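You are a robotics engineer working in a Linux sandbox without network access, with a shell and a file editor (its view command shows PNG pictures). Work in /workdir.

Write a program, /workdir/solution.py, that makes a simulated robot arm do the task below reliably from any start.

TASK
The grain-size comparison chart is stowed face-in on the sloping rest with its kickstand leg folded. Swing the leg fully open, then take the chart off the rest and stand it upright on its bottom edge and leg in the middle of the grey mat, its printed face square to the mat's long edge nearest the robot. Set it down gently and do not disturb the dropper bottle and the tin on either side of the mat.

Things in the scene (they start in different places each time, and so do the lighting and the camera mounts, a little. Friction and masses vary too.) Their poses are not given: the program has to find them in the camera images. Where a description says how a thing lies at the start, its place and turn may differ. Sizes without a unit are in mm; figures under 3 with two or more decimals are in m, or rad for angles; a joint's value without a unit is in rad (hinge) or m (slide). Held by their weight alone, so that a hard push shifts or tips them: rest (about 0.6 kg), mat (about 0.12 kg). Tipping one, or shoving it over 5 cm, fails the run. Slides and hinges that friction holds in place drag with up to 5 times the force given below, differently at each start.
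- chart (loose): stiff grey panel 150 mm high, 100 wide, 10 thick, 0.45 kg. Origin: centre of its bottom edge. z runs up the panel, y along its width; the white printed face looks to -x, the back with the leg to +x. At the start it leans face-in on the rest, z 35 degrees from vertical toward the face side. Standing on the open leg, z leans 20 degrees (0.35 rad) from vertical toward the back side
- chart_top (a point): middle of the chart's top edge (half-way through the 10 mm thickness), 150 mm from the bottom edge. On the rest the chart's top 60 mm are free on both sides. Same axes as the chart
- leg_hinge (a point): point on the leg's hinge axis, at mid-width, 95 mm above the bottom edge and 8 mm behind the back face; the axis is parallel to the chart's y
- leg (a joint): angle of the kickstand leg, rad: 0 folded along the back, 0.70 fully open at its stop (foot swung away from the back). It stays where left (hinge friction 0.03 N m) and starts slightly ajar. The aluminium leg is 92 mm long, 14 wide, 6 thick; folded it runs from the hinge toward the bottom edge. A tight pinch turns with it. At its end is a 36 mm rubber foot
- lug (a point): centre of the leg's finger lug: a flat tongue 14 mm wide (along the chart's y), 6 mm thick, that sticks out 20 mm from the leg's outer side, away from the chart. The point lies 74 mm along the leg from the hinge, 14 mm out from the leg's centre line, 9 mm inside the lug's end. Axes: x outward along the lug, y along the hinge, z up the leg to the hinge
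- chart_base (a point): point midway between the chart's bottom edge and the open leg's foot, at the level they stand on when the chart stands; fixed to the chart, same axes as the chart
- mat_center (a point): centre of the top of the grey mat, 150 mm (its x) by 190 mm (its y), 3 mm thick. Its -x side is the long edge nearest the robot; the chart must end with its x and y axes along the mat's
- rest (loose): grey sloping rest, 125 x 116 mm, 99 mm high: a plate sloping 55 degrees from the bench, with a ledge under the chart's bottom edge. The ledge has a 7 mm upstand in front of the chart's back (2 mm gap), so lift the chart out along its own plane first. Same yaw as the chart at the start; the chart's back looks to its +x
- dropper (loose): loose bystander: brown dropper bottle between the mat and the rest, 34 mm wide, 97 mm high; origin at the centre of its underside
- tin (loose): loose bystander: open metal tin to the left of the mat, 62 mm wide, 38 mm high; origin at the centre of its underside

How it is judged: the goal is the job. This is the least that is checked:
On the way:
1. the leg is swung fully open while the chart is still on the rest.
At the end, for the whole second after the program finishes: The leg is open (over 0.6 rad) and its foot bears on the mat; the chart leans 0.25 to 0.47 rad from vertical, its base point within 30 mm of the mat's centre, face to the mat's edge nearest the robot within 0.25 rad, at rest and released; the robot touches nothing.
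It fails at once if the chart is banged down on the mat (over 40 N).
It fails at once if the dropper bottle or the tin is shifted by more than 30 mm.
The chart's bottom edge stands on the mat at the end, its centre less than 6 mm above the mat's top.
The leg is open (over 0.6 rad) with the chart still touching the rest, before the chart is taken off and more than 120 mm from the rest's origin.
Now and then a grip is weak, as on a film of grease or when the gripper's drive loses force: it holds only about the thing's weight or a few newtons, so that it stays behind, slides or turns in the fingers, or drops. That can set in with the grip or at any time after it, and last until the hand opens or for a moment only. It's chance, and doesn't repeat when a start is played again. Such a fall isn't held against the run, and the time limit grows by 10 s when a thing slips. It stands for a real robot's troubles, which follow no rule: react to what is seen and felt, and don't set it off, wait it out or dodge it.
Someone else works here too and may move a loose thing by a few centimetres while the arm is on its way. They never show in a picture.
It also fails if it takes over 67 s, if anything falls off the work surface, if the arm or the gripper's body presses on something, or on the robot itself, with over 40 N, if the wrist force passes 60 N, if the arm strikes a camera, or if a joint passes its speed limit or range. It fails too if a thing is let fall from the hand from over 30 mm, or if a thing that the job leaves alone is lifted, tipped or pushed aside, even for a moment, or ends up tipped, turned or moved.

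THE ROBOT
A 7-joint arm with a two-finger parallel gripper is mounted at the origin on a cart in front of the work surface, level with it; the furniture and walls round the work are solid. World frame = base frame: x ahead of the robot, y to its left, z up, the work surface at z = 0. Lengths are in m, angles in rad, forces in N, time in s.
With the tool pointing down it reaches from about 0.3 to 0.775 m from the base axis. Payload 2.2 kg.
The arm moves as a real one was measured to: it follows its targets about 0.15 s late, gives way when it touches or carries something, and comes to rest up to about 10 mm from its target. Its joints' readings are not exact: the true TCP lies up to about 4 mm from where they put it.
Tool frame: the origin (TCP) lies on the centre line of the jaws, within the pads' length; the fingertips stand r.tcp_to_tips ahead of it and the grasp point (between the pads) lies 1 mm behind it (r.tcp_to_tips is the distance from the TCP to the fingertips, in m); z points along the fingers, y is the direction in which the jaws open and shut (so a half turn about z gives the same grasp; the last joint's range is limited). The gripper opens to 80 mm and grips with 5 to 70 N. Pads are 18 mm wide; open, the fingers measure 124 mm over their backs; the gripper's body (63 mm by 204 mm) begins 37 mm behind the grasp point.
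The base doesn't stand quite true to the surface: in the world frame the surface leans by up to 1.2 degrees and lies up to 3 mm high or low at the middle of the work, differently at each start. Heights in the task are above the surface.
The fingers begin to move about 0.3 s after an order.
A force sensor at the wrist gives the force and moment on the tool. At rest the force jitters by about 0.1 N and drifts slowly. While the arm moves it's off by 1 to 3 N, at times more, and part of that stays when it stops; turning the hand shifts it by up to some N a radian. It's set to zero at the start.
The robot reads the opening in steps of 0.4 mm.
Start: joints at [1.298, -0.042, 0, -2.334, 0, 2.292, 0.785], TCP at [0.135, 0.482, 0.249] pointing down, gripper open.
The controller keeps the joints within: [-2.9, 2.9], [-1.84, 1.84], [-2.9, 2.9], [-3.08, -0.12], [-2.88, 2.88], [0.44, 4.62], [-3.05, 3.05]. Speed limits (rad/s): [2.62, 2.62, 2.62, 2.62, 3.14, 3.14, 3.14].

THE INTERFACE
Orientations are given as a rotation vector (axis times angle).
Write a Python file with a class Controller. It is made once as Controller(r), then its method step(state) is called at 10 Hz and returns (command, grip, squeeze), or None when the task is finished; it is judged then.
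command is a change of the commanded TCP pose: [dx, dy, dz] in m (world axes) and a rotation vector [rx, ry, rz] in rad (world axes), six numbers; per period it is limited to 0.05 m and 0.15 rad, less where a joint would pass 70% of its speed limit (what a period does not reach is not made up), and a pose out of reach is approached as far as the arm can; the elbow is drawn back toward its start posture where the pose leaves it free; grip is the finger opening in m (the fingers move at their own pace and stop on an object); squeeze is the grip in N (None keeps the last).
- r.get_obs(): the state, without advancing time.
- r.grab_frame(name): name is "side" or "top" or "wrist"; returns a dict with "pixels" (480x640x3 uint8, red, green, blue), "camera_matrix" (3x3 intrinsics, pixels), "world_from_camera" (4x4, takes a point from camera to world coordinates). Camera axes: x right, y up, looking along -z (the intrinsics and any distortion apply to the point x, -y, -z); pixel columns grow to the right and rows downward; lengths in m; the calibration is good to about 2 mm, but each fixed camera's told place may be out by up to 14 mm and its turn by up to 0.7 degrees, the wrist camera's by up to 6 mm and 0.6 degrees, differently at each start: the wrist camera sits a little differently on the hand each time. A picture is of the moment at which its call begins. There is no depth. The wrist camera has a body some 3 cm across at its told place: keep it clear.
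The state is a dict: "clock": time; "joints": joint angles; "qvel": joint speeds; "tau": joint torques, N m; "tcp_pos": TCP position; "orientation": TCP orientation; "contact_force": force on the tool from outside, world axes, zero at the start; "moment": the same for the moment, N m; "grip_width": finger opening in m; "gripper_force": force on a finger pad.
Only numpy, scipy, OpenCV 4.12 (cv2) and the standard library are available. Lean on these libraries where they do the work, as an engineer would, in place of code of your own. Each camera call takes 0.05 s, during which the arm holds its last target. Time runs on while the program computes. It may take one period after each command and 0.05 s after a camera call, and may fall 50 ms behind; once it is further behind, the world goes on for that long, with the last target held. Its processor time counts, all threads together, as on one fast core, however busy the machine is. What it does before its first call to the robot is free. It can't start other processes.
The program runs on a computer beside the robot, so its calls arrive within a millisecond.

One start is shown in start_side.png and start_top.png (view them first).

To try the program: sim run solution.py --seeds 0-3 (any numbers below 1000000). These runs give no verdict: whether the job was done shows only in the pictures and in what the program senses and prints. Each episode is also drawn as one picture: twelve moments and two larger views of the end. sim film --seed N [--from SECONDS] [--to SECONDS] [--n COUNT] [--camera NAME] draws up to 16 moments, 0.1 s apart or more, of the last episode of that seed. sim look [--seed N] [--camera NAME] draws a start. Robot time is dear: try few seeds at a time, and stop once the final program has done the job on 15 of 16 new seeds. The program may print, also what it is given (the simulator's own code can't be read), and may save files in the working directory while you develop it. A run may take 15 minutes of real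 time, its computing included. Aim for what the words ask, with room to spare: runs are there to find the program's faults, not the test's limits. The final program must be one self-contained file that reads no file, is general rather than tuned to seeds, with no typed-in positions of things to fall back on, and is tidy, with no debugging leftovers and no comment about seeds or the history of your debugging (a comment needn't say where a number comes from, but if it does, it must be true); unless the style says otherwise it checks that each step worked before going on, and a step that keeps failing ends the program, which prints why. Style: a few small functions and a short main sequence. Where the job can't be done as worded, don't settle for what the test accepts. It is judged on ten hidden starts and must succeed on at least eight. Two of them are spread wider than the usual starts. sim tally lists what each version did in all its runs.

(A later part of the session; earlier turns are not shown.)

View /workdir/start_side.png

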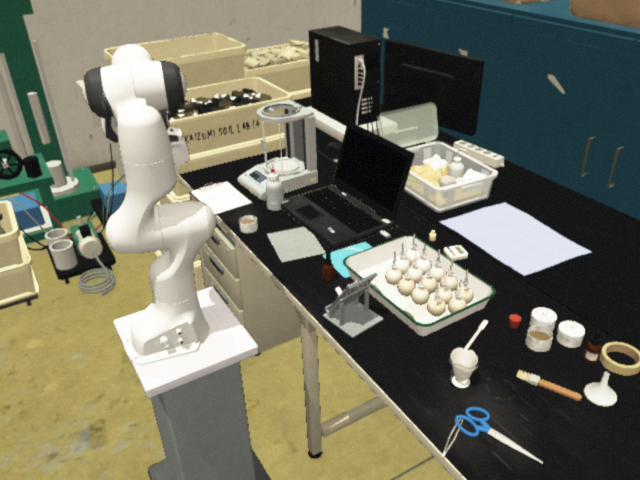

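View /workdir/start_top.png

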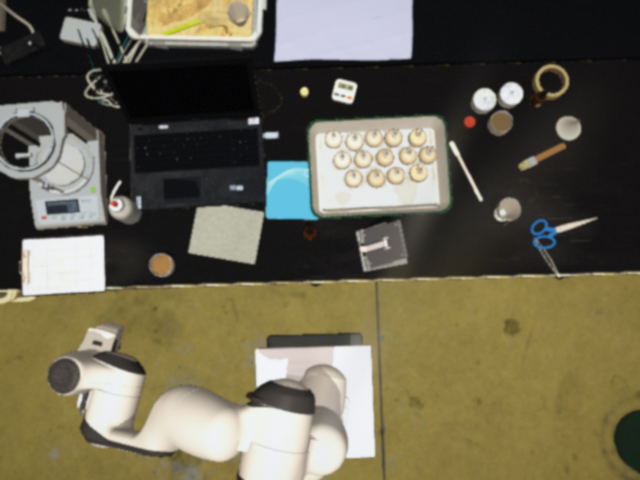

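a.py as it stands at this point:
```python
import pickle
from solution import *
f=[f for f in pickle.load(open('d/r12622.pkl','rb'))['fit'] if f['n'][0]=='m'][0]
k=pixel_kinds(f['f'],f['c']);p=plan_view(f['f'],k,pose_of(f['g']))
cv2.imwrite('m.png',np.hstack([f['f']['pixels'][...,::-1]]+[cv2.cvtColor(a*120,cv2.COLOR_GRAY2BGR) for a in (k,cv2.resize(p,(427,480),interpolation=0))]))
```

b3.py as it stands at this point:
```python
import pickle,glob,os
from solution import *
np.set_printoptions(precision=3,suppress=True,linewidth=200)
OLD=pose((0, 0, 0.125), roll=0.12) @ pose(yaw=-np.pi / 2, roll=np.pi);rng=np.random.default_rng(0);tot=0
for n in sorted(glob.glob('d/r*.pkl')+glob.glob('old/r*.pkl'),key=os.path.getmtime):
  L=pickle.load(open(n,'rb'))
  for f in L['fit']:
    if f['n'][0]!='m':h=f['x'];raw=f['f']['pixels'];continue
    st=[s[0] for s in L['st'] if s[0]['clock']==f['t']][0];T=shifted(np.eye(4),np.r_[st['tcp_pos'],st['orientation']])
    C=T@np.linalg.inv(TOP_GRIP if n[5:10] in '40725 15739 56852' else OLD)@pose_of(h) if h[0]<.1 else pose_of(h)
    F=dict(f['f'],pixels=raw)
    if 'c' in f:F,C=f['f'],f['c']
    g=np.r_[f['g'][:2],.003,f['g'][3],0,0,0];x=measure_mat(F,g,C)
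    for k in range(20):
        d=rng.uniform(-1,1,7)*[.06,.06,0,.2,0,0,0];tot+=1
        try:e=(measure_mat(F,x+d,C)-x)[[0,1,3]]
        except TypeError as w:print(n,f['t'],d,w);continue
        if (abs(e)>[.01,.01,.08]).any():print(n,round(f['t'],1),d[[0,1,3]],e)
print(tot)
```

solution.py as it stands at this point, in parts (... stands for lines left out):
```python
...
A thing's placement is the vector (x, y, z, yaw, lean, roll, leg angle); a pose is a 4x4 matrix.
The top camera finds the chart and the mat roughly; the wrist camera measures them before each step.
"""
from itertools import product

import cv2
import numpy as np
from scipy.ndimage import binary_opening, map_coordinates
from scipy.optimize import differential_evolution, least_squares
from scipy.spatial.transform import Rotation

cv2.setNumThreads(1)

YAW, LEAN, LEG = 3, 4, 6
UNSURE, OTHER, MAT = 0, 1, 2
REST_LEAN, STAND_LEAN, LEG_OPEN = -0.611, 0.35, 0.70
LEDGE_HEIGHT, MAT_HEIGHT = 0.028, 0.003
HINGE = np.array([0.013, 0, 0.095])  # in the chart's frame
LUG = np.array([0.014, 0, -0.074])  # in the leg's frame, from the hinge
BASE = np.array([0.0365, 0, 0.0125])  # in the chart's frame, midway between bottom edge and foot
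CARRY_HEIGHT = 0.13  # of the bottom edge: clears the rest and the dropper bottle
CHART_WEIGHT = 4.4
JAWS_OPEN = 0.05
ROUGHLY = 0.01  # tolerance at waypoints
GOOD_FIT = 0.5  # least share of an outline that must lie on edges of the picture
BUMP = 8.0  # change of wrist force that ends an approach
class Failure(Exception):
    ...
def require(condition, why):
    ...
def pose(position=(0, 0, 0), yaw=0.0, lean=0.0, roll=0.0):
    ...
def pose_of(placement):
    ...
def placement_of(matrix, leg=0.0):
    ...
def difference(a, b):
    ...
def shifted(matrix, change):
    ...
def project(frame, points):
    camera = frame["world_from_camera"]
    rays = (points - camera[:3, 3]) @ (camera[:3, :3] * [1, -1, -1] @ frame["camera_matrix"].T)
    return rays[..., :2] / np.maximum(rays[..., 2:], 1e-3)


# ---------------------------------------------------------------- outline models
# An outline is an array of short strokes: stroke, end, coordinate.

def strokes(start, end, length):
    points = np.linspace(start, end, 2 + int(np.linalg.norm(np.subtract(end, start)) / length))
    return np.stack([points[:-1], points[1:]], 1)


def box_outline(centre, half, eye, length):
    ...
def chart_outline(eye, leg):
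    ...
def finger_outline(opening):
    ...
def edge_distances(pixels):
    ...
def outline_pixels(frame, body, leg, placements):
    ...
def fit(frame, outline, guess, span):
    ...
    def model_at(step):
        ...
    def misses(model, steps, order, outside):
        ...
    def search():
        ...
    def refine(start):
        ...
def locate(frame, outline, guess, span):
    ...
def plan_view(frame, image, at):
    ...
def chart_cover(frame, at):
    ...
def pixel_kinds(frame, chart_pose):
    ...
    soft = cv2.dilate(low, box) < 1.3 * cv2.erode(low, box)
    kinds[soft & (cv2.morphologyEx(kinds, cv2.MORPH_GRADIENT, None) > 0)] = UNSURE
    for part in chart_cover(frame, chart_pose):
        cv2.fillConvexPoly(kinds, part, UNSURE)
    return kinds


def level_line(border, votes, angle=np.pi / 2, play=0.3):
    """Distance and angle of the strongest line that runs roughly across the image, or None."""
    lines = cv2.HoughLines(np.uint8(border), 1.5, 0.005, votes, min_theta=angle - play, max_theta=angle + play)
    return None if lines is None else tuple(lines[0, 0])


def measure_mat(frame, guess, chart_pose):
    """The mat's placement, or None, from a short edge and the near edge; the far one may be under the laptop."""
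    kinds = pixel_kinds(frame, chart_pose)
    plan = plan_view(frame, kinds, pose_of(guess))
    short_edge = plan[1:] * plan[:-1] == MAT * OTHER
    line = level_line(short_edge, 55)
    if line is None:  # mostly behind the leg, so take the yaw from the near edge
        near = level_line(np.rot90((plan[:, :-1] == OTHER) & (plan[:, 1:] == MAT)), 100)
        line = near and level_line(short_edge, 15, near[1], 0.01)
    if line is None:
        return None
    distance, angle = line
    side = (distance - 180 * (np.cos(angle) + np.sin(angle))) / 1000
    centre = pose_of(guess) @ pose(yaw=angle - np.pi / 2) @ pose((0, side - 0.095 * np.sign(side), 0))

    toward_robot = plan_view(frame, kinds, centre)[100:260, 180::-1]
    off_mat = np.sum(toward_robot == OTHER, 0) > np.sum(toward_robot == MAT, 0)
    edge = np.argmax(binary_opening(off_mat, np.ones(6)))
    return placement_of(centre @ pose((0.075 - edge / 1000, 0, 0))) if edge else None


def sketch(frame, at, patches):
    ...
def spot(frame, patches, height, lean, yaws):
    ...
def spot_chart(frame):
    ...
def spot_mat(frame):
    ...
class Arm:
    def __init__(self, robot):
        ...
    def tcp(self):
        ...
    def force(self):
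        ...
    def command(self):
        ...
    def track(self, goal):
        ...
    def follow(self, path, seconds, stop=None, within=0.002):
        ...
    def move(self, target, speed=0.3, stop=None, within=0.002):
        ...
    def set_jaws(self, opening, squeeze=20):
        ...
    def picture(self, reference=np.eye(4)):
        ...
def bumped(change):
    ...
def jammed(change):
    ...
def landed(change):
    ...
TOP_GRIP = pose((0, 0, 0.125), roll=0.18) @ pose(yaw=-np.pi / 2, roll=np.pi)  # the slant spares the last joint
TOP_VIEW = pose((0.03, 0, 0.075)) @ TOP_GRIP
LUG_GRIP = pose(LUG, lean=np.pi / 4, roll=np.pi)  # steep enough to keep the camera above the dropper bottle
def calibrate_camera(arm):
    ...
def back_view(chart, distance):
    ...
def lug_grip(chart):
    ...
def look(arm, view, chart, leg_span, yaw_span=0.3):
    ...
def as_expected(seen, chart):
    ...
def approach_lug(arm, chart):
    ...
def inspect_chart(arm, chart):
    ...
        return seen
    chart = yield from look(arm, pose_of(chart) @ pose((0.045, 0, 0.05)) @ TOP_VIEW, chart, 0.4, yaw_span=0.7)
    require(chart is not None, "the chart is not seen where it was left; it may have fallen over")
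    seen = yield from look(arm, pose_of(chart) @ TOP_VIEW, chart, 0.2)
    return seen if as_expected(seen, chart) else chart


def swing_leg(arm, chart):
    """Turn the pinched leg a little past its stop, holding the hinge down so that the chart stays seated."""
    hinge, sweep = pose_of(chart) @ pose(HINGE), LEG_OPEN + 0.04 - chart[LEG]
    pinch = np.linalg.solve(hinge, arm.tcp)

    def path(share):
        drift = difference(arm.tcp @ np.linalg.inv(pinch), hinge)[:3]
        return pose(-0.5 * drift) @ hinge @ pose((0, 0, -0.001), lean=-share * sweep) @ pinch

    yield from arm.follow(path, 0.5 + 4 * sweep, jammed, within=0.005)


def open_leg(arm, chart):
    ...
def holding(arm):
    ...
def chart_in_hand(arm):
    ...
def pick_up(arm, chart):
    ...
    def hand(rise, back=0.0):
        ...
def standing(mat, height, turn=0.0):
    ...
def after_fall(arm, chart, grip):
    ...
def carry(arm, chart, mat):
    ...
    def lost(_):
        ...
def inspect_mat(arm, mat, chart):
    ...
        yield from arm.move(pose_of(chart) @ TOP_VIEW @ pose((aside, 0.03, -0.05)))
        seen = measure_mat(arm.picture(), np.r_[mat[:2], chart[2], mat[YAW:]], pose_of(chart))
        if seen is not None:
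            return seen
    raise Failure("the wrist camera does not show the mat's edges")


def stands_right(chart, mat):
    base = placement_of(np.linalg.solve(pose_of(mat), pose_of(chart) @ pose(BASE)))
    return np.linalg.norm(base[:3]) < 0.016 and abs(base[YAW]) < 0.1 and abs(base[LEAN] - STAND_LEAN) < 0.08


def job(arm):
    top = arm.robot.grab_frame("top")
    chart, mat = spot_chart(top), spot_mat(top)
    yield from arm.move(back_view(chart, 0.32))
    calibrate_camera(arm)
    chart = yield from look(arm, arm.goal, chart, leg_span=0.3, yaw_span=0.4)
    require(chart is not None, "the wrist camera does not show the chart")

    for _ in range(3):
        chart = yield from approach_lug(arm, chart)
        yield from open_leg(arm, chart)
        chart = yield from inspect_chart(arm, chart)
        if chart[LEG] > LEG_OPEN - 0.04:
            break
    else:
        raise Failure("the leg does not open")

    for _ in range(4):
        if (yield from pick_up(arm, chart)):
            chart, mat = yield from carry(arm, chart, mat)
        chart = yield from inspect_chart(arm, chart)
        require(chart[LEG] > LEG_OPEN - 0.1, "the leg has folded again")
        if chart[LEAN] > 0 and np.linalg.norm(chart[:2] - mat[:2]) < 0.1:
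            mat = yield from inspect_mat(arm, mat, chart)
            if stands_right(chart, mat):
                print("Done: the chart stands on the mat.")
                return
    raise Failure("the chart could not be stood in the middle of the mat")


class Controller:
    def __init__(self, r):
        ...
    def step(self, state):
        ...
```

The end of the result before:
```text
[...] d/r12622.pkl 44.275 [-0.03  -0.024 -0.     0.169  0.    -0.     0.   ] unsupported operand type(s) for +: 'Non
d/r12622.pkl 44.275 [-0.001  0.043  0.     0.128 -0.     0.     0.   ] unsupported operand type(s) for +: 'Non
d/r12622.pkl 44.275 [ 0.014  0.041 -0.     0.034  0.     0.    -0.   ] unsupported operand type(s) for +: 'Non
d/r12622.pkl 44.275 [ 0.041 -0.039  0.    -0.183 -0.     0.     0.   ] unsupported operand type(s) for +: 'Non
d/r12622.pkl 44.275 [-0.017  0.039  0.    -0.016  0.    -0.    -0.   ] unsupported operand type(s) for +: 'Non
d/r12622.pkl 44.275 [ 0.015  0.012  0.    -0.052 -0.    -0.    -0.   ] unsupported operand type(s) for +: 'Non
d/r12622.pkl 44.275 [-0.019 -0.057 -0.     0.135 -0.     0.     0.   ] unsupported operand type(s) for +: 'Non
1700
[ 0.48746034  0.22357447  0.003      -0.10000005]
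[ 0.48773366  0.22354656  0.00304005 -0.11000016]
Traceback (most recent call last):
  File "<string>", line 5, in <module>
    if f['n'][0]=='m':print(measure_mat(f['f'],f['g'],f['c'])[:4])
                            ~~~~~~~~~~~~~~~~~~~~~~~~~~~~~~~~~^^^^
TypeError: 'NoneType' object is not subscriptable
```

```bash
cd /workdir; python3 - <<'E'
s=open('solution.py').read()
i=s.index("def level_line");j=s.index("    toward_robot = ")
s=s[:i]+'''def best_line(border, normals):
    """For each normal's angle, the weight and the offset from the origin of the best line in a plan's border."""
    points = np.argwhere(border) - 180
    offsets = np.c_[np.sin(normals), np.cos(normals)] @ points.T
    votes = gaussian_filter1d(np.float32([np.histogram(row, 401, (-200.5, 200.5))[0] for row in offsets]), 1)
    return votes.max(1), (votes.argmax(1) - 200) / 1000


def measure_mat(frame, guess, chart_pose):
    """The mat's placement, or None, from a short edge and the near edge; the far one may be under the laptop."""
    kinds = pixel_kinds(frame, chart_pose)
    plan = plan_view(frame, kinds, pose_of(guess))
    unbroken = np.cumprod(plan[:, 180:0:-1] != OTHER, 1)[:, ::-1]  # no bench between here and the middle
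    turns = np.arange(-0.3, 0.3, 0.01)
    near_votes, _ = best_line(unbroken * (plan[:, :180] * plan[:, 1:181] == MAT * OTHER), turns)
    side_votes, sides = best_line(plan[:-1] * plan[1:] == MAT * OTHER, turns + np.pi / 2)
    best = np.argmax(near_votes + side_votes)
    if side_votes[best] < 6:
        return None
    centre = pose_of(guess) @ pose(yaw=turns[best]) @ pose((0, sides[best] - 0.095 * np.sign(sides[best]), 0))

'''+s[j:]
s=s.replace("binary_opening, map","binary_opening, gaussian_filter1d, map")
open('solution.py','w').write(s)
E
time python3 b3.py | cut -c1-100 | tail -30; python3 -c "
import pickle,time
from solution import *
for n in ('d/r12622','old/r05262','old/r26746','old/r81390','old/r51192','old/r29291'):
 for f in pickle.load(open(n+'.pkl','rb'))['fit']:
  if 'c' in f:t=time.time();print(n,measure_mat(f['f'],f['g'],f['c'])[:4].round(3),round(time.time()-t,3))"
```

```text
old/r68256.pkl 26.25 [-0.059  0.059  0.    -0.102 -0.     0.     0.   ] unsupported operand type(s) 
old/r26746.pkl 25.9 [-0.054  0.04   0.065] [-0.012  0.115  0.005]
old/r26746.pkl 25.8667 [ 0.04   0.058 -0.    -0.013 -0.     0.     0.   ] unsupported operand type(s
old/r26746.pkl 25.9 [-0.016  0.041  0.133] [-0.011  0.115  0.003]
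d/r56309.pkl 26.8 [ 0.024  0.034 -0.191] [-0.004 -0.003  0.089]
1700
d/r12622 [ 0.487  0.224  0.003 -0.09 ] 0.028
d/r12622 [ 0.488  0.224  0.003 -0.09 ] 0.028
d/r12622 [ 0.488  0.225  0.003 -0.09 ] 0.026
d/r12622 [ 0.49   0.225  0.003 -0.115] 0.026
d/r12622 [ 0.488  0.224  0.004 -0.09 ] 0.026
old/r05262 [0.443 0.249 0.003 0.08 ] 0.027
old/r05262 [0.444 0.25  0.003 0.065] 0.027
old/r05262 [0.442 0.251 0.003 0.08 ] 0.028
old/r26746 [0.442 0.268 0.003 0.1  ] 0.029
old/r26746 [0.442 0.269 0.003 0.11 ] 0.025
old/r26746 [0.444 0.267 0.005 0.105] 0.025

real	0m45.833s
user	0m45.998s
sys	0m0.206s
```

```bash
cd /workdir; python3 - <<'E'
s=open('solution.py').read()
i=s.index("def stands_right");j=s.index("def job")
s=s[:i]+'''def stands_right(chart, mat):
    base = placement_of(np.linalg.solve(pose_of(mat), pose_of(chart) @ pose(BASE)))
    offset = np.linalg.norm(base[:3])
    print(f"The chart stands {1000 * offset:.0f} mm from the mat's centre, turned {base[YAW]:.2f} rad, "
          f"leaning {base[LEAN]:.2f} rad, its leg at {chart[LEG]:.2f} rad.")
    return offset < 0.016 and abs(base[YAW]) < 0.1 and abs(base[LEAN] - STAND_LEAN) < 0.06 and leg_is_open(chart)


'''+s[j:]
s=s.replace("        if chart[LEG] > LEG_OPEN - 0.04:","        if leg_is_open(chart):")
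s=s.replace("def swing_leg","def leg_is_open(chart):\n    return chart[LEG] > LEG_OPEN - 0.04\n\n\ndef swing_leg")
s=s.replace('"Done: the chart stands on the mat."','"Done."').replace("LEG_OPEN - 0.1, ","LEG_OPEN - 0.15, ")
s=s.replace("# An outline is an array of short strokes: stroke, end, coordinate.","# An outline is two arrays of short strokes (stroke, end, coordinate): on the body and on the hinged leg.")
open('solution.py','w').write(s)
E
sed -n '/^def bumped/,$p' solution.py; sim run solution.py --seeds 1000-1007
```

```text
def bumped(change):
    return np.linalg.norm(change) > BUMP


def jammed(change):
    return np.linalg.norm(change) > 2 * BUMP


def landed(change):
    return change[2] > CHART_WEIGHT


# ---------------------------------------------------------------- the job

TOP_GRIP = pose((0, 0, 0.125), roll=0.18) @ pose(yaw=-np.pi / 2, roll=np.pi)  # the slant spares the last joint
TOP_VIEW = pose((0.03, 0, 0.075)) @ TOP_GRIP
LUG_GRIP = pose(LUG, lean=np.pi / 4, roll=np.pi)  # steep enough to keep the camera above the dropper bottle


def calibrate_camera(arm):
    """Correct the wrist camera's told place by where it sees the fingertips."""
    outline = finger_outline(arm.state["grip_width"])
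    error = locate(arm.picture(arm.tcp), lambda *_: outline, np.zeros(7), [0.01] * 3 + [0] * 4)
    require(error is not None, "the wrist camera does not show the fingertips")
    arm.camera_error = error[:3]


def back_view(chart, distance):
    """Hand pose that shows the whole back of the chart from the given distance."""
    middle = (pose_of(chart) @ (0, 0, 0.08, 1))[:3]
    return pose(middle, chart[YAW], 0.55) @ pose((-0.04, -0.019, distance - 0.11), lean=-0.38, roll=np.pi)


def lug_grip(chart):
    return pose_of(chart) @ pose(HINGE, lean=-chart[LEG]) @ LUG_GRIP


def look(arm, view, chart, leg_span, yaw_span=0.3):
    """Go to a view and measure the chart from there; None if it is not seen."""
    yield from arm.move(view, 0.2, within=0.003)
    return locate(arm.picture(), chart_outline, chart, [0.06, 0.06, 0.012, yaw_span, 0.08, 0.03, leg_span])


def as_expected(seen, chart):
    return seen is not None and np.linalg.norm(seen[:3] - chart[:3]) < 0.013


def approach_lug(arm, chart):
    """Measure the chart from behind, then make sure from just above the lug that it has not been moved."""
    leg_span = 0.1 if chart[LEG] < 0.3 else 0.01  # from behind, a raised leg's angle does not show
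    for _ in range(3):
        chart = yield from look(arm, back_view(chart, 0.23), chart, leg_span)
        require(chart is not None, "the wrist camera does not show the chart")
        close = yield from look(arm, lug_grip(chart) @ pose((-0.005, 0, -0.08)), chart, leg_span)
        if as_expected(close, chart):
            return chart
    raise Failure("the chart is not where it was measured")


def inspect_chart(arm, chart):
    """Look down the chart from above its top edge, which shows the leg best; on a surprise, from further off."""
    chart = np.r_[chart[:LEG], LEG_OPEN / 2]
    seen = yield from look(arm, pose_of(chart) @ TOP_VIEW, chart, 0.4)
    if as_expected(seen, chart):
        return seen
    chart = yield from look(arm, pose_of(chart) @ pose((0.045, 0, 0.05)) @ TOP_VIEW, chart, 0.4, yaw_span=0.7)
    require(chart is not None, "the chart is not seen where it was left; it may have fallen over")
    seen = yield from look(arm, pose_of(chart) @ TOP_VIEW, chart, 0.2)
    return seen if as_expected(seen, chart) else chart


def leg_is_open(chart):
    return chart[LEG] > LEG_OPEN - 0.04


def swing_leg(arm, chart):
    """Turn the pinched leg a little past its stop, holding the hinge down so that the chart stays seated."""
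    hinge, sweep = pose_of(chart) @ pose(HINGE), LEG_OPEN + 0.04 - chart[LEG]
    pinch = np.linalg.solve(hinge, arm.tcp)

    def path(share):
        drift = difference(arm.tcp @ np.linalg.inv(pinch), hinge)[:3]
        return pose(-0.5 * drift) @ hinge @ pose((0, 0, -0.001), lean=-share * sweep) @ pinch

    yield from arm.follow(path, 0.5 + 4 * sweep, jammed, within=0.005)


def open_leg(arm, chart):
    """Pinch the lug, swing the leg if the pinch is good, and back away."""
    grip = lug_grip(chart)
    above = grip @ pose((0.008, 0, -0.03))
    if (yield from arm.move(above, 0.13, bumped, ROUGHLY)) and (yield from arm.move(grip, 0.035, bumped)):
        if 0.011 < (yield from arm.set_jaws(0, 20)) < 0.017:
            yield from swing_leg(arm, chart)
        yield from arm.set_jaws(JAWS_OPEN)
    away = pose_of(chart)[:3, :3] @ (0.05, 0, 0.11)
    yield from arm.move(pose(away) @ arm.goal, within=ROUGHLY)


def holding(arm):
    return 0.007 < arm.state["grip_width"] < 0.014


def chart_in_hand(arm):
    """The chart's placement relative to a perfect grip, or None if it is not seen there."""
    span = [0.003, 0.035, 0.03, 0.02, 0.02, 0.25, 0.06]
    return locate(arm.picture(arm.tcp @ np.linalg.inv(TOP_GRIP)), chart_outline, np.r_[np.zeros(6), LEG_OPEN], span)


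def pick_up(arm, chart):
    """Grip the top edge and lift along the chart's plane. True if the chart came along, else let go."""
    def hand(rise, back=0.0):
        return pose_of(chart) @ pose((back, 0, rise)) @ TOP_GRIP

    if (yield from arm.move(hand(0.05), 0.1, bumped, ROUGHLY)) and (yield from arm.move(hand(0), 0.05, bumped)):
        empty = arm.force[2]
        yield from arm.set_jaws(0, 70)
        if holding(arm):
            yield from arm.move(hand(0.02), 0.03, within=0.004)
            held = chart_in_hand(arm)
            came = empty - arm.force[2] > 0.7 * CHART_WEIGHT if held is None else held[2] > -0.007
            if came and holding(arm):
                return True
            print("The chart slipped in the fingers; gripping again.")
            yield from arm.move(hand(0, -0.003), 0.02, landed)
        yield from arm.set_jaws(JAWS_OPEN)
    yield from arm.move(hand(0.05), 0.1, within=ROUGHLY)
    return False


def standing(mat, height, turn=0.0):
    """The chart's pose with its base over the mat's centre, leaning so that the bottom edge lands first."""
    return pose(mat[:3] + (0, 0, height), mat[YAW] + turn, STAND_LEAN - 0.02) @ pose(-BASE)


def after_fall(arm, chart, grip):
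    """Back off with the jaws shut. Returns where to seek the chart: its old place, or upright below the hand."""
    print("The chart fell out of the hand.")
    x, y, _, yaw = placement_of(arm.tcp @ np.linalg.inv(grip))[:LEAN]
    yield from arm.move(pose((0, 0, 0.05)) @ arm.goal, within=ROUGHLY)
    yield from arm.set_jaws(JAWS_OPEN)
    if np.linalg.norm(chart[:2] - (x, y)) < 0.04:
        return chart
    return np.array([x, y, MAT_HEIGHT, yaw, STAND_LEAN, 0, LEG_OPEN])


def carry(arm, chart, mat):
    """Take the chart over the bottle, lower it until the mat bears it and let go. Returns where both are."""
    def lost(_):
        return not holding(arm)

    grip = TOP_GRIP
    yield from arm.move(pose((*chart[:2], CARRY_HEIGHT), chart[YAW]) @ grip, 0.12, lost, 2 * ROUGHLY)
    for height, turn in ((CARRY_HEIGHT, 0.15), (0.042, 0)):  # finishing the turn late spares the last joint
        if not (yield from arm.move(standing(mat, height, turn) @ grip, 0.25, lost, 0.006)):
            break
        held = chart_in_hand(arm)
        if held is not None:
            grip = np.linalg.solve(pose_of(held), TOP_GRIP)
        seen = measure_mat(arm.picture(), mat, arm.tcp @ np.linalg.inv(grip))
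        if seen is not None:
            mat = seen
    if (yield from arm.move(standing(mat, 0.016) @ grip, 0.035, lambda force: lost(force) or bumped(force), 0.005)):
        missed = yield from arm.move(standing(mat, -0.02) @ grip, 0.012, lambda force: lost(force) or landed(force))
        require(not missed, "the chart does not meet the mat")
    if not holding(arm):
        return (yield from after_fall(arm, chart, grip)), mat
    yield from arm.set_jaws(JAWS_OPEN)
    yield from arm.move(arm.goal @ pose((0, 0, -0.055)), 0.1, within=ROUGHLY)
    return placement_of(standing(mat, 0), LEG_OPEN), mat


def inspect_mat(arm, mat, chart):
    """Measure the mat from where the standing chart hides little of it."""
    for aside in (0.03, 0.06):
        yield from arm.move(pose_of(chart) @ TOP_VIEW @ pose((aside, 0.03, -0.05)))
        seen = measure_mat(arm.picture(), np.r_[mat[:2], chart[2], mat[YAW:]], pose_of(chart))
        if seen is not None:
            return seen
    raise Failure("the wrist camera does not show the mat's edges")


def stands_right(chart, mat):
    base = placement_of(np.linalg.solve(pose_of(mat), pose_of(chart) @ pose(BASE)))
    offset = np.linalg.norm(base[:3])
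    print(f"The chart stands {1000 * offset:.0f} mm from the mat's centre, turned {base[YAW]:.2f} rad, "
          f"leaning {base[LEAN]:.2f} rad, its leg at {chart[LEG]:.2f} rad.")
    return offset < 0.016 and abs(base[YAW]) < 0.1 and abs(base[LEAN] - STAND_LEAN) < 0.06 and leg_is_open(chart)


def job(arm):
    top = arm.robot.grab_frame("top")
    chart, mat = spot_chart(top), spot_mat(top)
    yield from arm.move(back_view(chart, 0.32))
    calibrate_camera(arm)
    chart = yield from look(arm, arm.goal, chart, leg_span=0.3, yaw_span=0.4)
    require(chart is not None, "the wrist camera does not show the chart")

    for _ in range(3):
        chart = yield from approach_lug(arm, chart)
        yield from open_leg(arm, chart)
        chart = yield from inspect_chart(arm, chart)
        if leg_is_open(chart):
            break
    else:
        raise Failure("the leg does not open")

    for _ in range(4):
        if (yield from pick_up(arm, chart)):
            chart, mat = yield from carry(arm, chart, mat)
        chart = yield from inspect_chart(arm, chart)
        require(chart[LEG] > LEG_OPEN - 0.15, "the leg has folded again")
        if chart[LEAN] > 0 and np.linalg.norm(chart[:2] - mat[:2]) < 0.1:
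            mat = yield from inspect_mat(arm, mat, chart)
            if stands_right(chart, mat):
                print("Done.")
                return
    raise Failure("the chart could not be stood in the middle of the mat")


class Controller:
    def __init__(self, r):
        self.arm = Arm(r)
        self.job = job(self.arm)

    def step(self, state):
        self.arm.state = state
        try:
            next(self.job)
        except StopIteration:
            return None
        except Failure as why:
            print("Stopped:", why)
            return None
        return self.arm.command()
seed 1000: ran (37.14 s, 3.29 s of it while the program computed)
  peaks (forces smoothed over 0.04 s; joint_speed as a share of its limit): {'wrist_N': 6.24, 'joint_speed': 0.51}; upsets: ['mat was moved 30 mm at 2.3 s']
  printed:
    The chart stands 8 mm from the mat's centre, turned 0.01 rad, leaning 0.33 rad, its leg at 0.70 rad.
    Done.
seed 1001: ran (37.64 s, 3.09 s of it while the program computed)
  peaks (forces smoothed over 0.04 s; joint_speed as a share of its limit): {'wrist_N': 7.03, 'joint_speed': 0.49}; upsets: ['mat was moved 31 mm at 28.0 s']
  printed:
    The chart stands 2 mm from the mat's centre, turned 0.01 rad, leaning 0.34 rad, its leg at 0.69 rad.
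    Done.
seed 1002: ran (36.08 s, 2.93 s of it while the program computed)
  peaks (forces smoothed over 0.04 s; joint_speed as a share of its limit): {'wrist_N': 7.41, 'joint_speed': 0.53}
  printed:
    The chart stands 2 mm from the mat's centre, turned 0.01 rad, leaning 0.34 rad, its leg at 0.69 rad.
    Done.
seed 1003: ran (36.98 s, 2.62 s of it while the program computed)
  peaks (forces smoothed over 0.04 s; joint_speed as a share of its limit): {'wrist_N': 7.21, 'joint_speed': 0.5}; upsets: ['mat was moved 34 mm at 25.8 s']
  printed:
    The chart stands 5 mm from the mat's centre, turned 0.00 rad, leaning 0.34 rad, its leg at 0.71 rad.
    Done.
seed 1004: ran (36.68 s, 2.83 s of it while the program computed)
  peaks (forces smoothed over 0.04 s; joint_speed as a share of its limit): {'wrist_N': 7.03, 'joint_speed': 0.54}; upsets: ['mat was moved 32 mm at 25.6 s']
  printed:
    The chart stands 1 mm from the mat's centre, turned 0.03 rad, leaning 0.34 rad, its leg at 0.70 rad.
    Done.
seed 1005: ran (35.5 s, 3.35 s of it while the program computed)
  peaks (forces smoothed over 0.04 s; joint_speed as a share of its limit): {'wrist_N': 6.02, 'joint_speed': 0.53}
  printed:
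    The chart stands 4 mm from the mat's centre, turned 0.03 rad, leaning 0.34 rad, its leg at 0.68 rad.
    Done.
seed 1006: ran (36.43 s, 2.68 s of it while the program computed)
  peaks (forces smoothed over 0.04 s; joint_speed as a share of its limit): {'wrist_N': 5.34, 'joint_speed': 0.45}; upsets: ['mat was moved 27 mm at 26.6 s']
  printed:
    The chart stands 5 mm from the mat's centre, turned 0.01 rad, leaning 0.33 rad, its leg at 0.70 rad.
    Done.
seed 1007: ran (37.29 s, 3.04 s of it while the program computed)
  peaks (forces smoothed over 0.04 s; joint_speed as a share of its limit): {'wrist_N': 7.2, 'joint_speed': 0.52}; upsets: ['mat was moved 19 mm at 25.8 s']
  printed:
    The chart stands 5 mm from the mat's centre, turned 0.01 rad, leaning 0.33 rad, its leg at 0.70 rad.
    Done.
seed 1000 drawn, picture: /workdir/pics/film_42_1000.png
seed 1001 drawn, picture: /workdir/pics/film_42_1001.png
seed 1002 drawn, picture: /workdir/pics/film_42_1002.png
seed 1003 drawn, picture: /workdir/pics/film_42_1003.png
seed 1004 drawn, picture: /workdir/pics/film_42_1004.png
seed 1005 drawn, picture: /workdir/pics/film_42_1005.png
seed 1006 drawn, picture: /workdir/pics/film_42_1006.png
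seed 1007 drawn, picture: /workdir/pics/film_42_1007.png
8 run
```

```bash
cd /workdir; sim run solution.py --seeds 1008-1015 | grep -v drawn; sim tally | tail -8; python3 -c "
import cv2,glob,numpy as np
ims=[]
for s in range(1000,1016):
    i=cv2.imread(glob.glob('pics/film_*_%d.png'%s)[0])[-450:]
    a=np.hstack([cv2.resize(i[:,:600],(320,240),interpolation=cv2.INTER_AREA),i[80:320,690:1040]]);a=cv2.convertScaleAbs(a,alpha=1.35);cv2.putText(a,str(s),(330,230),0,.7,(0,0,255),2);ims.append(a)
ims+=[ims[0]*0]*2
cv2.imwrite('m.png',np.vstack([np.hstack(ims[i:i+3]) for i in range(0,18,3)]))"
```

View /workdir/m.png

```text
seed 1008: ran (36.5 s, 3.15 s of it while the program computed)
  peaks (forces smoothed over 0.04 s; joint_speed as a share of its limit): {'wrist_N': 6.7, 'joint_speed': 0.53}; upsets: ['mat was moved 19 mm at 25.6 s']
  printed:
    The chart stands 4 mm from the mat's centre, turned 0.03 rad, leaning 0.31 rad, its leg at 0.70 rad.
    Done.
seed 1009: stopped at 67.00 s: out of time (67.0 s, 4.48 s of it while the program computed)
  peaks (forces smoothed over 0.04 s; joint_speed as a share of its limit): {'wrist_N': 5.62, 'joint_speed': 0.49}; upsets: ['mat was moved 32 mm at 25.5 s']
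  printed:
    The chart stands 28 mm from the mat's centre, turned -0.26 rad, leaning 0.33 rad, its leg at 0.70 rad.
    The chart stands 25 mm from the mat's centre, turned -0.26 rad, leaning 0.34 rad, its leg at 0.69 rad.
seed 1010: ran (36.87 s, 2.82 s of it while the program computed)
  peaks (forces smoothed over 0.04 s; joint_speed as a share of its limit): {'wrist_N': 7.26, 'joint_speed': 0.51}
  printed:
    The chart stands 4 mm from the mat's centre, turned -0.00 rad, leaning 0.33 rad, its leg at 0.69 rad.
    Done.
seed 1011: ran (37.61 s, 2.66 s of it while the program computed)
  peaks (forces smoothed over 0.04 s; joint_speed as a share of its limit): {'wrist_N': 5.48, 'joint_speed': 0.52}; upsets: ['mat was moved 32 mm at 27.5 s']
  printed:
    The chart stands 3 mm from the mat's centre, turned 0.03 rad, leaning 0.35 rad, its leg at 0.70 rad.
    Done.
seed 1012: ran (46.03 s, 3.67 s of it while the program computed)
  peaks (forces smoothed over 0.04 s; joint_speed as a share of its limit): {'wrist_N': 8.08, 'joint_speed': 0.51}
  printed:
    The chart slipped in the fingers; gripping again.
    The chart stands 4 mm from the mat's centre, turned 0.00 rad, leaning 0.34 rad, its leg at 0.70 rad.
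    Done.
seed 1013: ran (37.15 s, 2.8 s of it while the program computed)
  peaks (forces smoothed over 0.04 s; joint_speed as a share of its limit): {'wrist_N': 6.88, 'joint_speed': 0.49}; upsets: ['mat was moved 30 mm at 27.2 s']
  printed:
    The chart stands 4 mm from the mat's centre, turned 0.02 rad, leaning 0.35 rad, its leg at 0.70 rad.
    Done.
seed 1014: ran (38.88 s, 2.93 s of it while the program computed)
  peaks (forces smoothed over 0.04 s; joint_speed as a share of its limit): {'wrist_N': 6.94, 'joint_speed': 0.44}
  printed:
    The chart stands 5 mm from the mat's centre, turned -0.00 rad, leaning 0.32 rad, its leg at 0.69 rad.
    Done.
seed 1015: ran (36.65 s, 3.0 s of it while the program computed)
  peaks (forces smoothed over 0.04 s; joint_speed as a share of its limit): {'wrist_N': 6.07, 'joint_speed': 0.5}; upsets: ['mat was moved 29 mm at 25.8 s']
  printed:
    The chart stands 13 mm from the mat's centre, turned 0.03 rad, leaning 0.33 rad, its leg at 0.69 rad.
    Done.
8 run
version 7, devB.py: 1 runs, on seeds 16; peak wrist force 42 N, highest fall 49 mm, largest shift of a thing to be left alone 11 mm
version 8, devC.py: 1 runs, on seeds 17; peak wrist force 7 N, highest fall 0 mm, largest shift of a thing to be left alone 4 mm
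version 9, dev.py: 8 runs, on seeds 100-107; peak wrist force 8 N, highest fall 1 mm, largest shift of a thing to be left alone 12 mm
version 10, devA.py: 1 runs, on seeds 15; peak wrist force 6 N, highest fall 20 mm, largest shift of a thing to be left alone 15 mm
version 11, devB.py: 1 runs, on seeds 16; peak wrist force 14 N, highest fall 44 mm, largest shift of a thing to be left alone 11 mm
version 12, devA.py: 1 runs, on seeds 15; peak wrist force 6 N, highest fall 0 mm, largest shift of a thing to be left alone 10 mm
version 13, devB.py: 1 runs, on seeds 16; peak wrist force 7 N, highest fall 44 mm, largest shift of a thing to be left alone 11 mm
version 14, solution.py as it stands: 16 runs, on seeds 1000-1015; peak wrist force 8 N, highest fall 1 mm, largest shift of a thing to be left alone 10 mm
```

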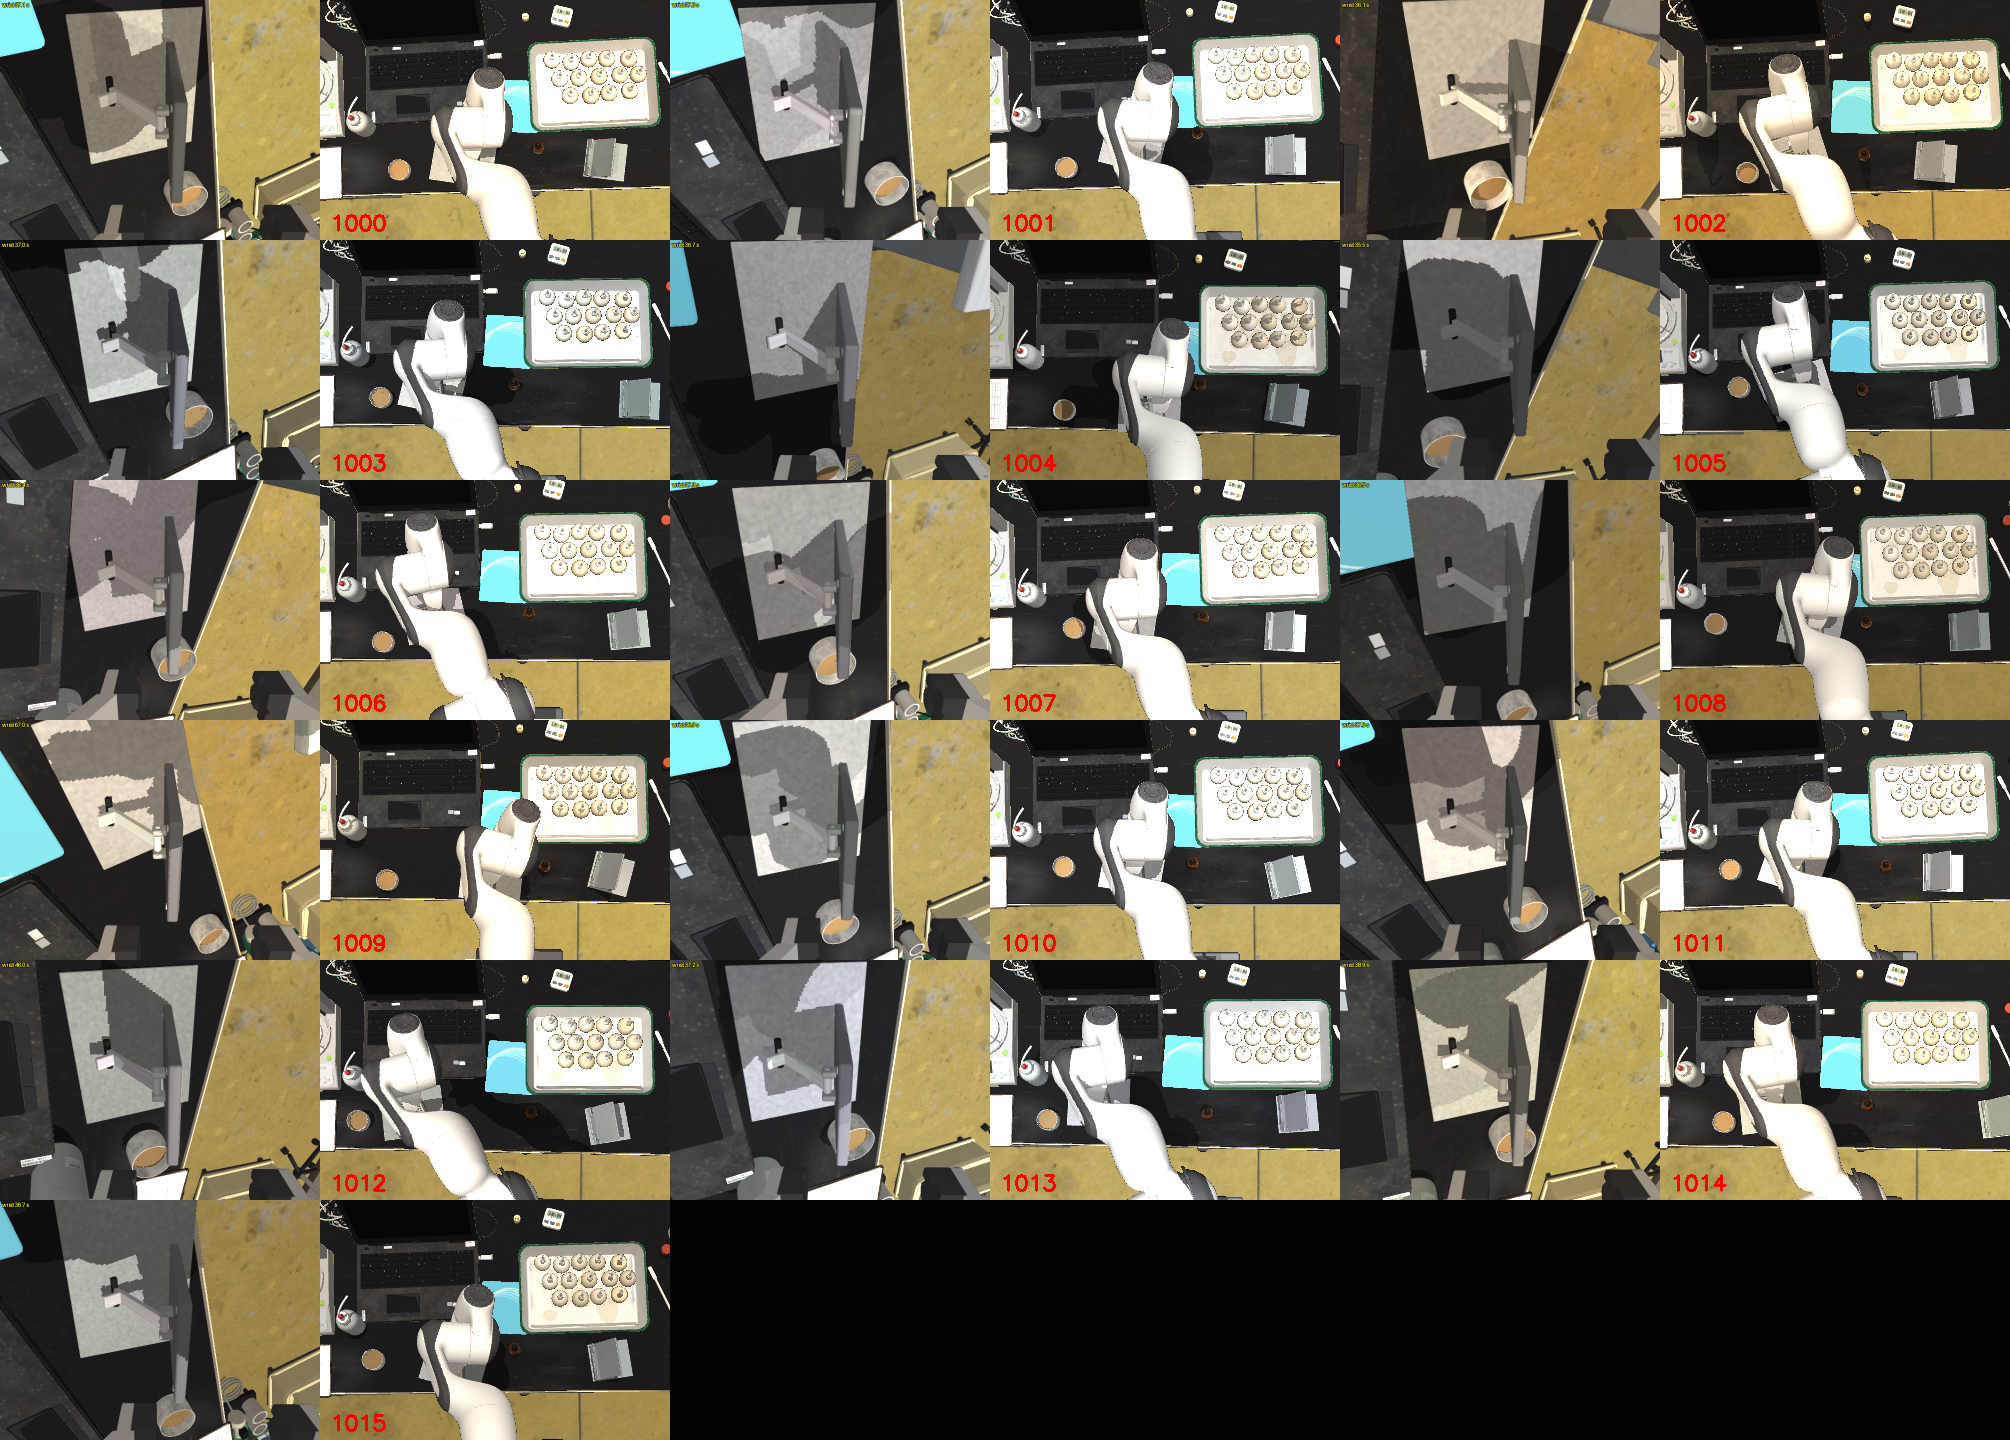

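```bash
cd /workdir; sim tally; cat >> hook.py <<'E'
_C2=Controller
class Controller(_C2):
    n=None
    def step(s,st):
        k=LOG['st'][-1][3] if LOG['st'] else ''
        if k!=s.n: s.n=k;LOG.setdefault('cams',[]).append((st['clock'],k,s.arm.robot.grab_frame('side')['pixels']))
        return _C2.step(s,st)
E
./go 1009 | tail -42; sim tally | tail -1
```

```text
versions 1-2: 3 runs
version 3, dev.py: 7 runs, on seeds 0-6; peak wrist force 8 N, highest fall 1 mm, largest shift of a thing to be left alone 12 mm
version 4, dev.py: 8 runs, on seeds 7-14; peak wrist force 8 N, highest fall 1 mm, largest shift of a thing to be left alone 11 mm
version 5, probe.py: 1 runs, on seeds 0; peak wrist force 1 N, highest fall 0 mm, largest shift of a thing to be left alone 0 mm
version 6, devA.py: 1 runs, on seeds 15; peak wrist force 6 N, highest fall 0 mm, largest shift of a thing to be left alone 14 mm
version 7, devB.py: 1 runs, on seeds 16; peak wrist force 42 N, highest fall 49 mm, largest shift of a thing to be left alone 11 mm
version 8, devC.py: 1 runs, on seeds 17; peak wrist force 7 N, highest fall 0 mm, largest shift of a thing to be left alone 4 mm
version 9, dev.py: 8 runs, on seeds 100-107; peak wrist force 8 N, highest fall 1 mm, largest shift of a thing to be left alone 12 mm
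version 10, devA.py: 1 runs, on seeds 15; peak wrist force 6 N, highest fall 20 mm, largest shift of a thing to be left alone 15 mm
version 11, devB.py: 1 runs, on seeds 16; peak wrist force 14 N, highest fall 44 mm, largest shift of a thing to be left alone 11 mm
version 12, devA.py: 1 runs, on seeds 15; peak wrist force 6 N, highest fall 0 mm, largest shift of a thing to be left alone 10 mm
version 13, devB.py: 1 runs, on seeds 16; peak wrist force 7 N, highest fall 44 mm, largest shift of a thing to be left alone 11 mm
version 14, solution.py as it stands: 16 runs, on seeds 1000-1015; peak wrist force 8 N, highest fall 1 mm, largest shift of a thing to be left alone 10 mm
seed 1009: stopped at 67.00 s: out of time (67.0 s, 4.45 s of it while the program computed)
  peaks (forces smoothed over 0.04 s; joint_speed as a share of its limit): {'wrist_N': 5.38, 'joint_speed': 0.52}; upsets: ['mat was moved 32 mm at 26.1 s']
  printed:
    spot [ 0.427 -0.255  1.358]
    spot [ 0.428  0.092 -0.15 ]
      4.2 fit <lamb [-1.7 -2.6 -0.9] [0. 0. 0. 0.] q 0.95
      4.7 fit chart [ 425.2 -239.5   23.6] [ 1.319 -0.622 -0.007  0.132] q 0.99
      6.0 fit chart [ 425.4 -238.7   22.8] [ 1.313 -0.641 -0.002  0.139] q 0.96
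      7.2 fit chart [ 426.1 -238.5   23.1] [ 1.321 -0.642 -0.002  0.138] q 0.84
     18.1 fit chart [ 426.  -234.    25.3] [ 1.318 -0.634 -0.008  0.691] q 0.71
     23.2 fit chart [ 0.7  1.2 -5.1] [-0.027 -0.007 -0.015  0.707] q 0.72
     26.9 fit chart [ 0.9 -0.1 -3.4] [-0.019 -0.008 -0.01   0.704] q 0.70
     26.9 mat [395.   88.1   3. ] [-0.07] chart base on mat [ 0.034 -0.003  0.127  0.028  0.303]
     28.2 fit chart [ 0.2 -2.  -0.8] [ 0.001  0.    -0.002  0.699] q 0.71
     28.2 mat [397.6 108.5   3. ] [-0.37] chart base on mat [ 0.    -0.023  0.047  0.305  0.374]
     31.5 stopped [-1.57  -0.242  2.196] [0.4   0.109 0.125]
     34.2 fit chart [360.6 125.8   2.9] [-0.346  0.34   0.024  0.708] q 0.73
     36.2 mat [405.   87.9   2.9] [-0.08] chart base on mat [-0.01   0.024 -0.    -0.266  0.34 ]
    The chart stands 26 mm from the mat's centre, turned -0.27 rad, leaning 0.34 rad, its leg at 0.71 rad.
     40.7 fit chart [ 0.2 -0.2 -0.3] [-0.011 -0.005 -0.001  0.706] q 0.67
     43.1 fit chart [ 0.4 -0.6 -0.2] [-0.014 -0.004 -0.003  0.708] q 0.71
    mat NONE
     44.4 fit chart [ 0.1 -0.8  0.4] [-0.009 -0.002  0.     0.708] q 0.70
     44.4 mat [410.1 107.3   2.9] [-0.36] chart base on mat [-0.001 -0.024  0.044  0.329  0.358]
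     47.7 stopped [-1.571 -0.152  1.775] [0.412 0.107 0.121]
     50.5 fit chart [374.8 119.8   4.4] [-0.318  0.335  0.026  0.687] q 0.74
     52.7 mat [405.7  86.5   4.4] [-0.07] chart base on mat [ 0.004  0.021 -0.    -0.248  0.335]
    The chart stands 22 mm from the mat's centre, turned -0.25 rad, leaning 0.34 rad, its leg at 0.69 rad.
     57.2 fit chart [ 0.  -0.4 -0.2] [ 0.    -0.     0.005  0.702] q 0.61
     59.6 fit chart [ 0.1  0.8 -2.1] [-0.013 -0.001  0.001  0.71 ] q 0.68
     59.6 mat [318.9  92.6   4.4] [-0.07] chart base on mat [ 0.093 -0.001  0.128  0.074  0.257]
     61.0 fit chart [ 0.5 -1.5  0.5] [ 0.007 -0.002  0.004  0.696] q 0.68
    mat NONE
     64.0 stopped [-2.417  0.437  1.643] [0.321 0.095 0.121]
     66.9 fit chart [321.7 134.   -9.5] [-0.019  0.297 -0.003 -0.072] q 0.69
seed 1009 drawn, picture: /workdir/pics/film_51_1009.png
1 run
version 15, dev.py: 1 runs, on seeds 1009; peak wrist force 5 N, highest fall 897 mm, largest shift of a thing to be left alone 6 mm
```

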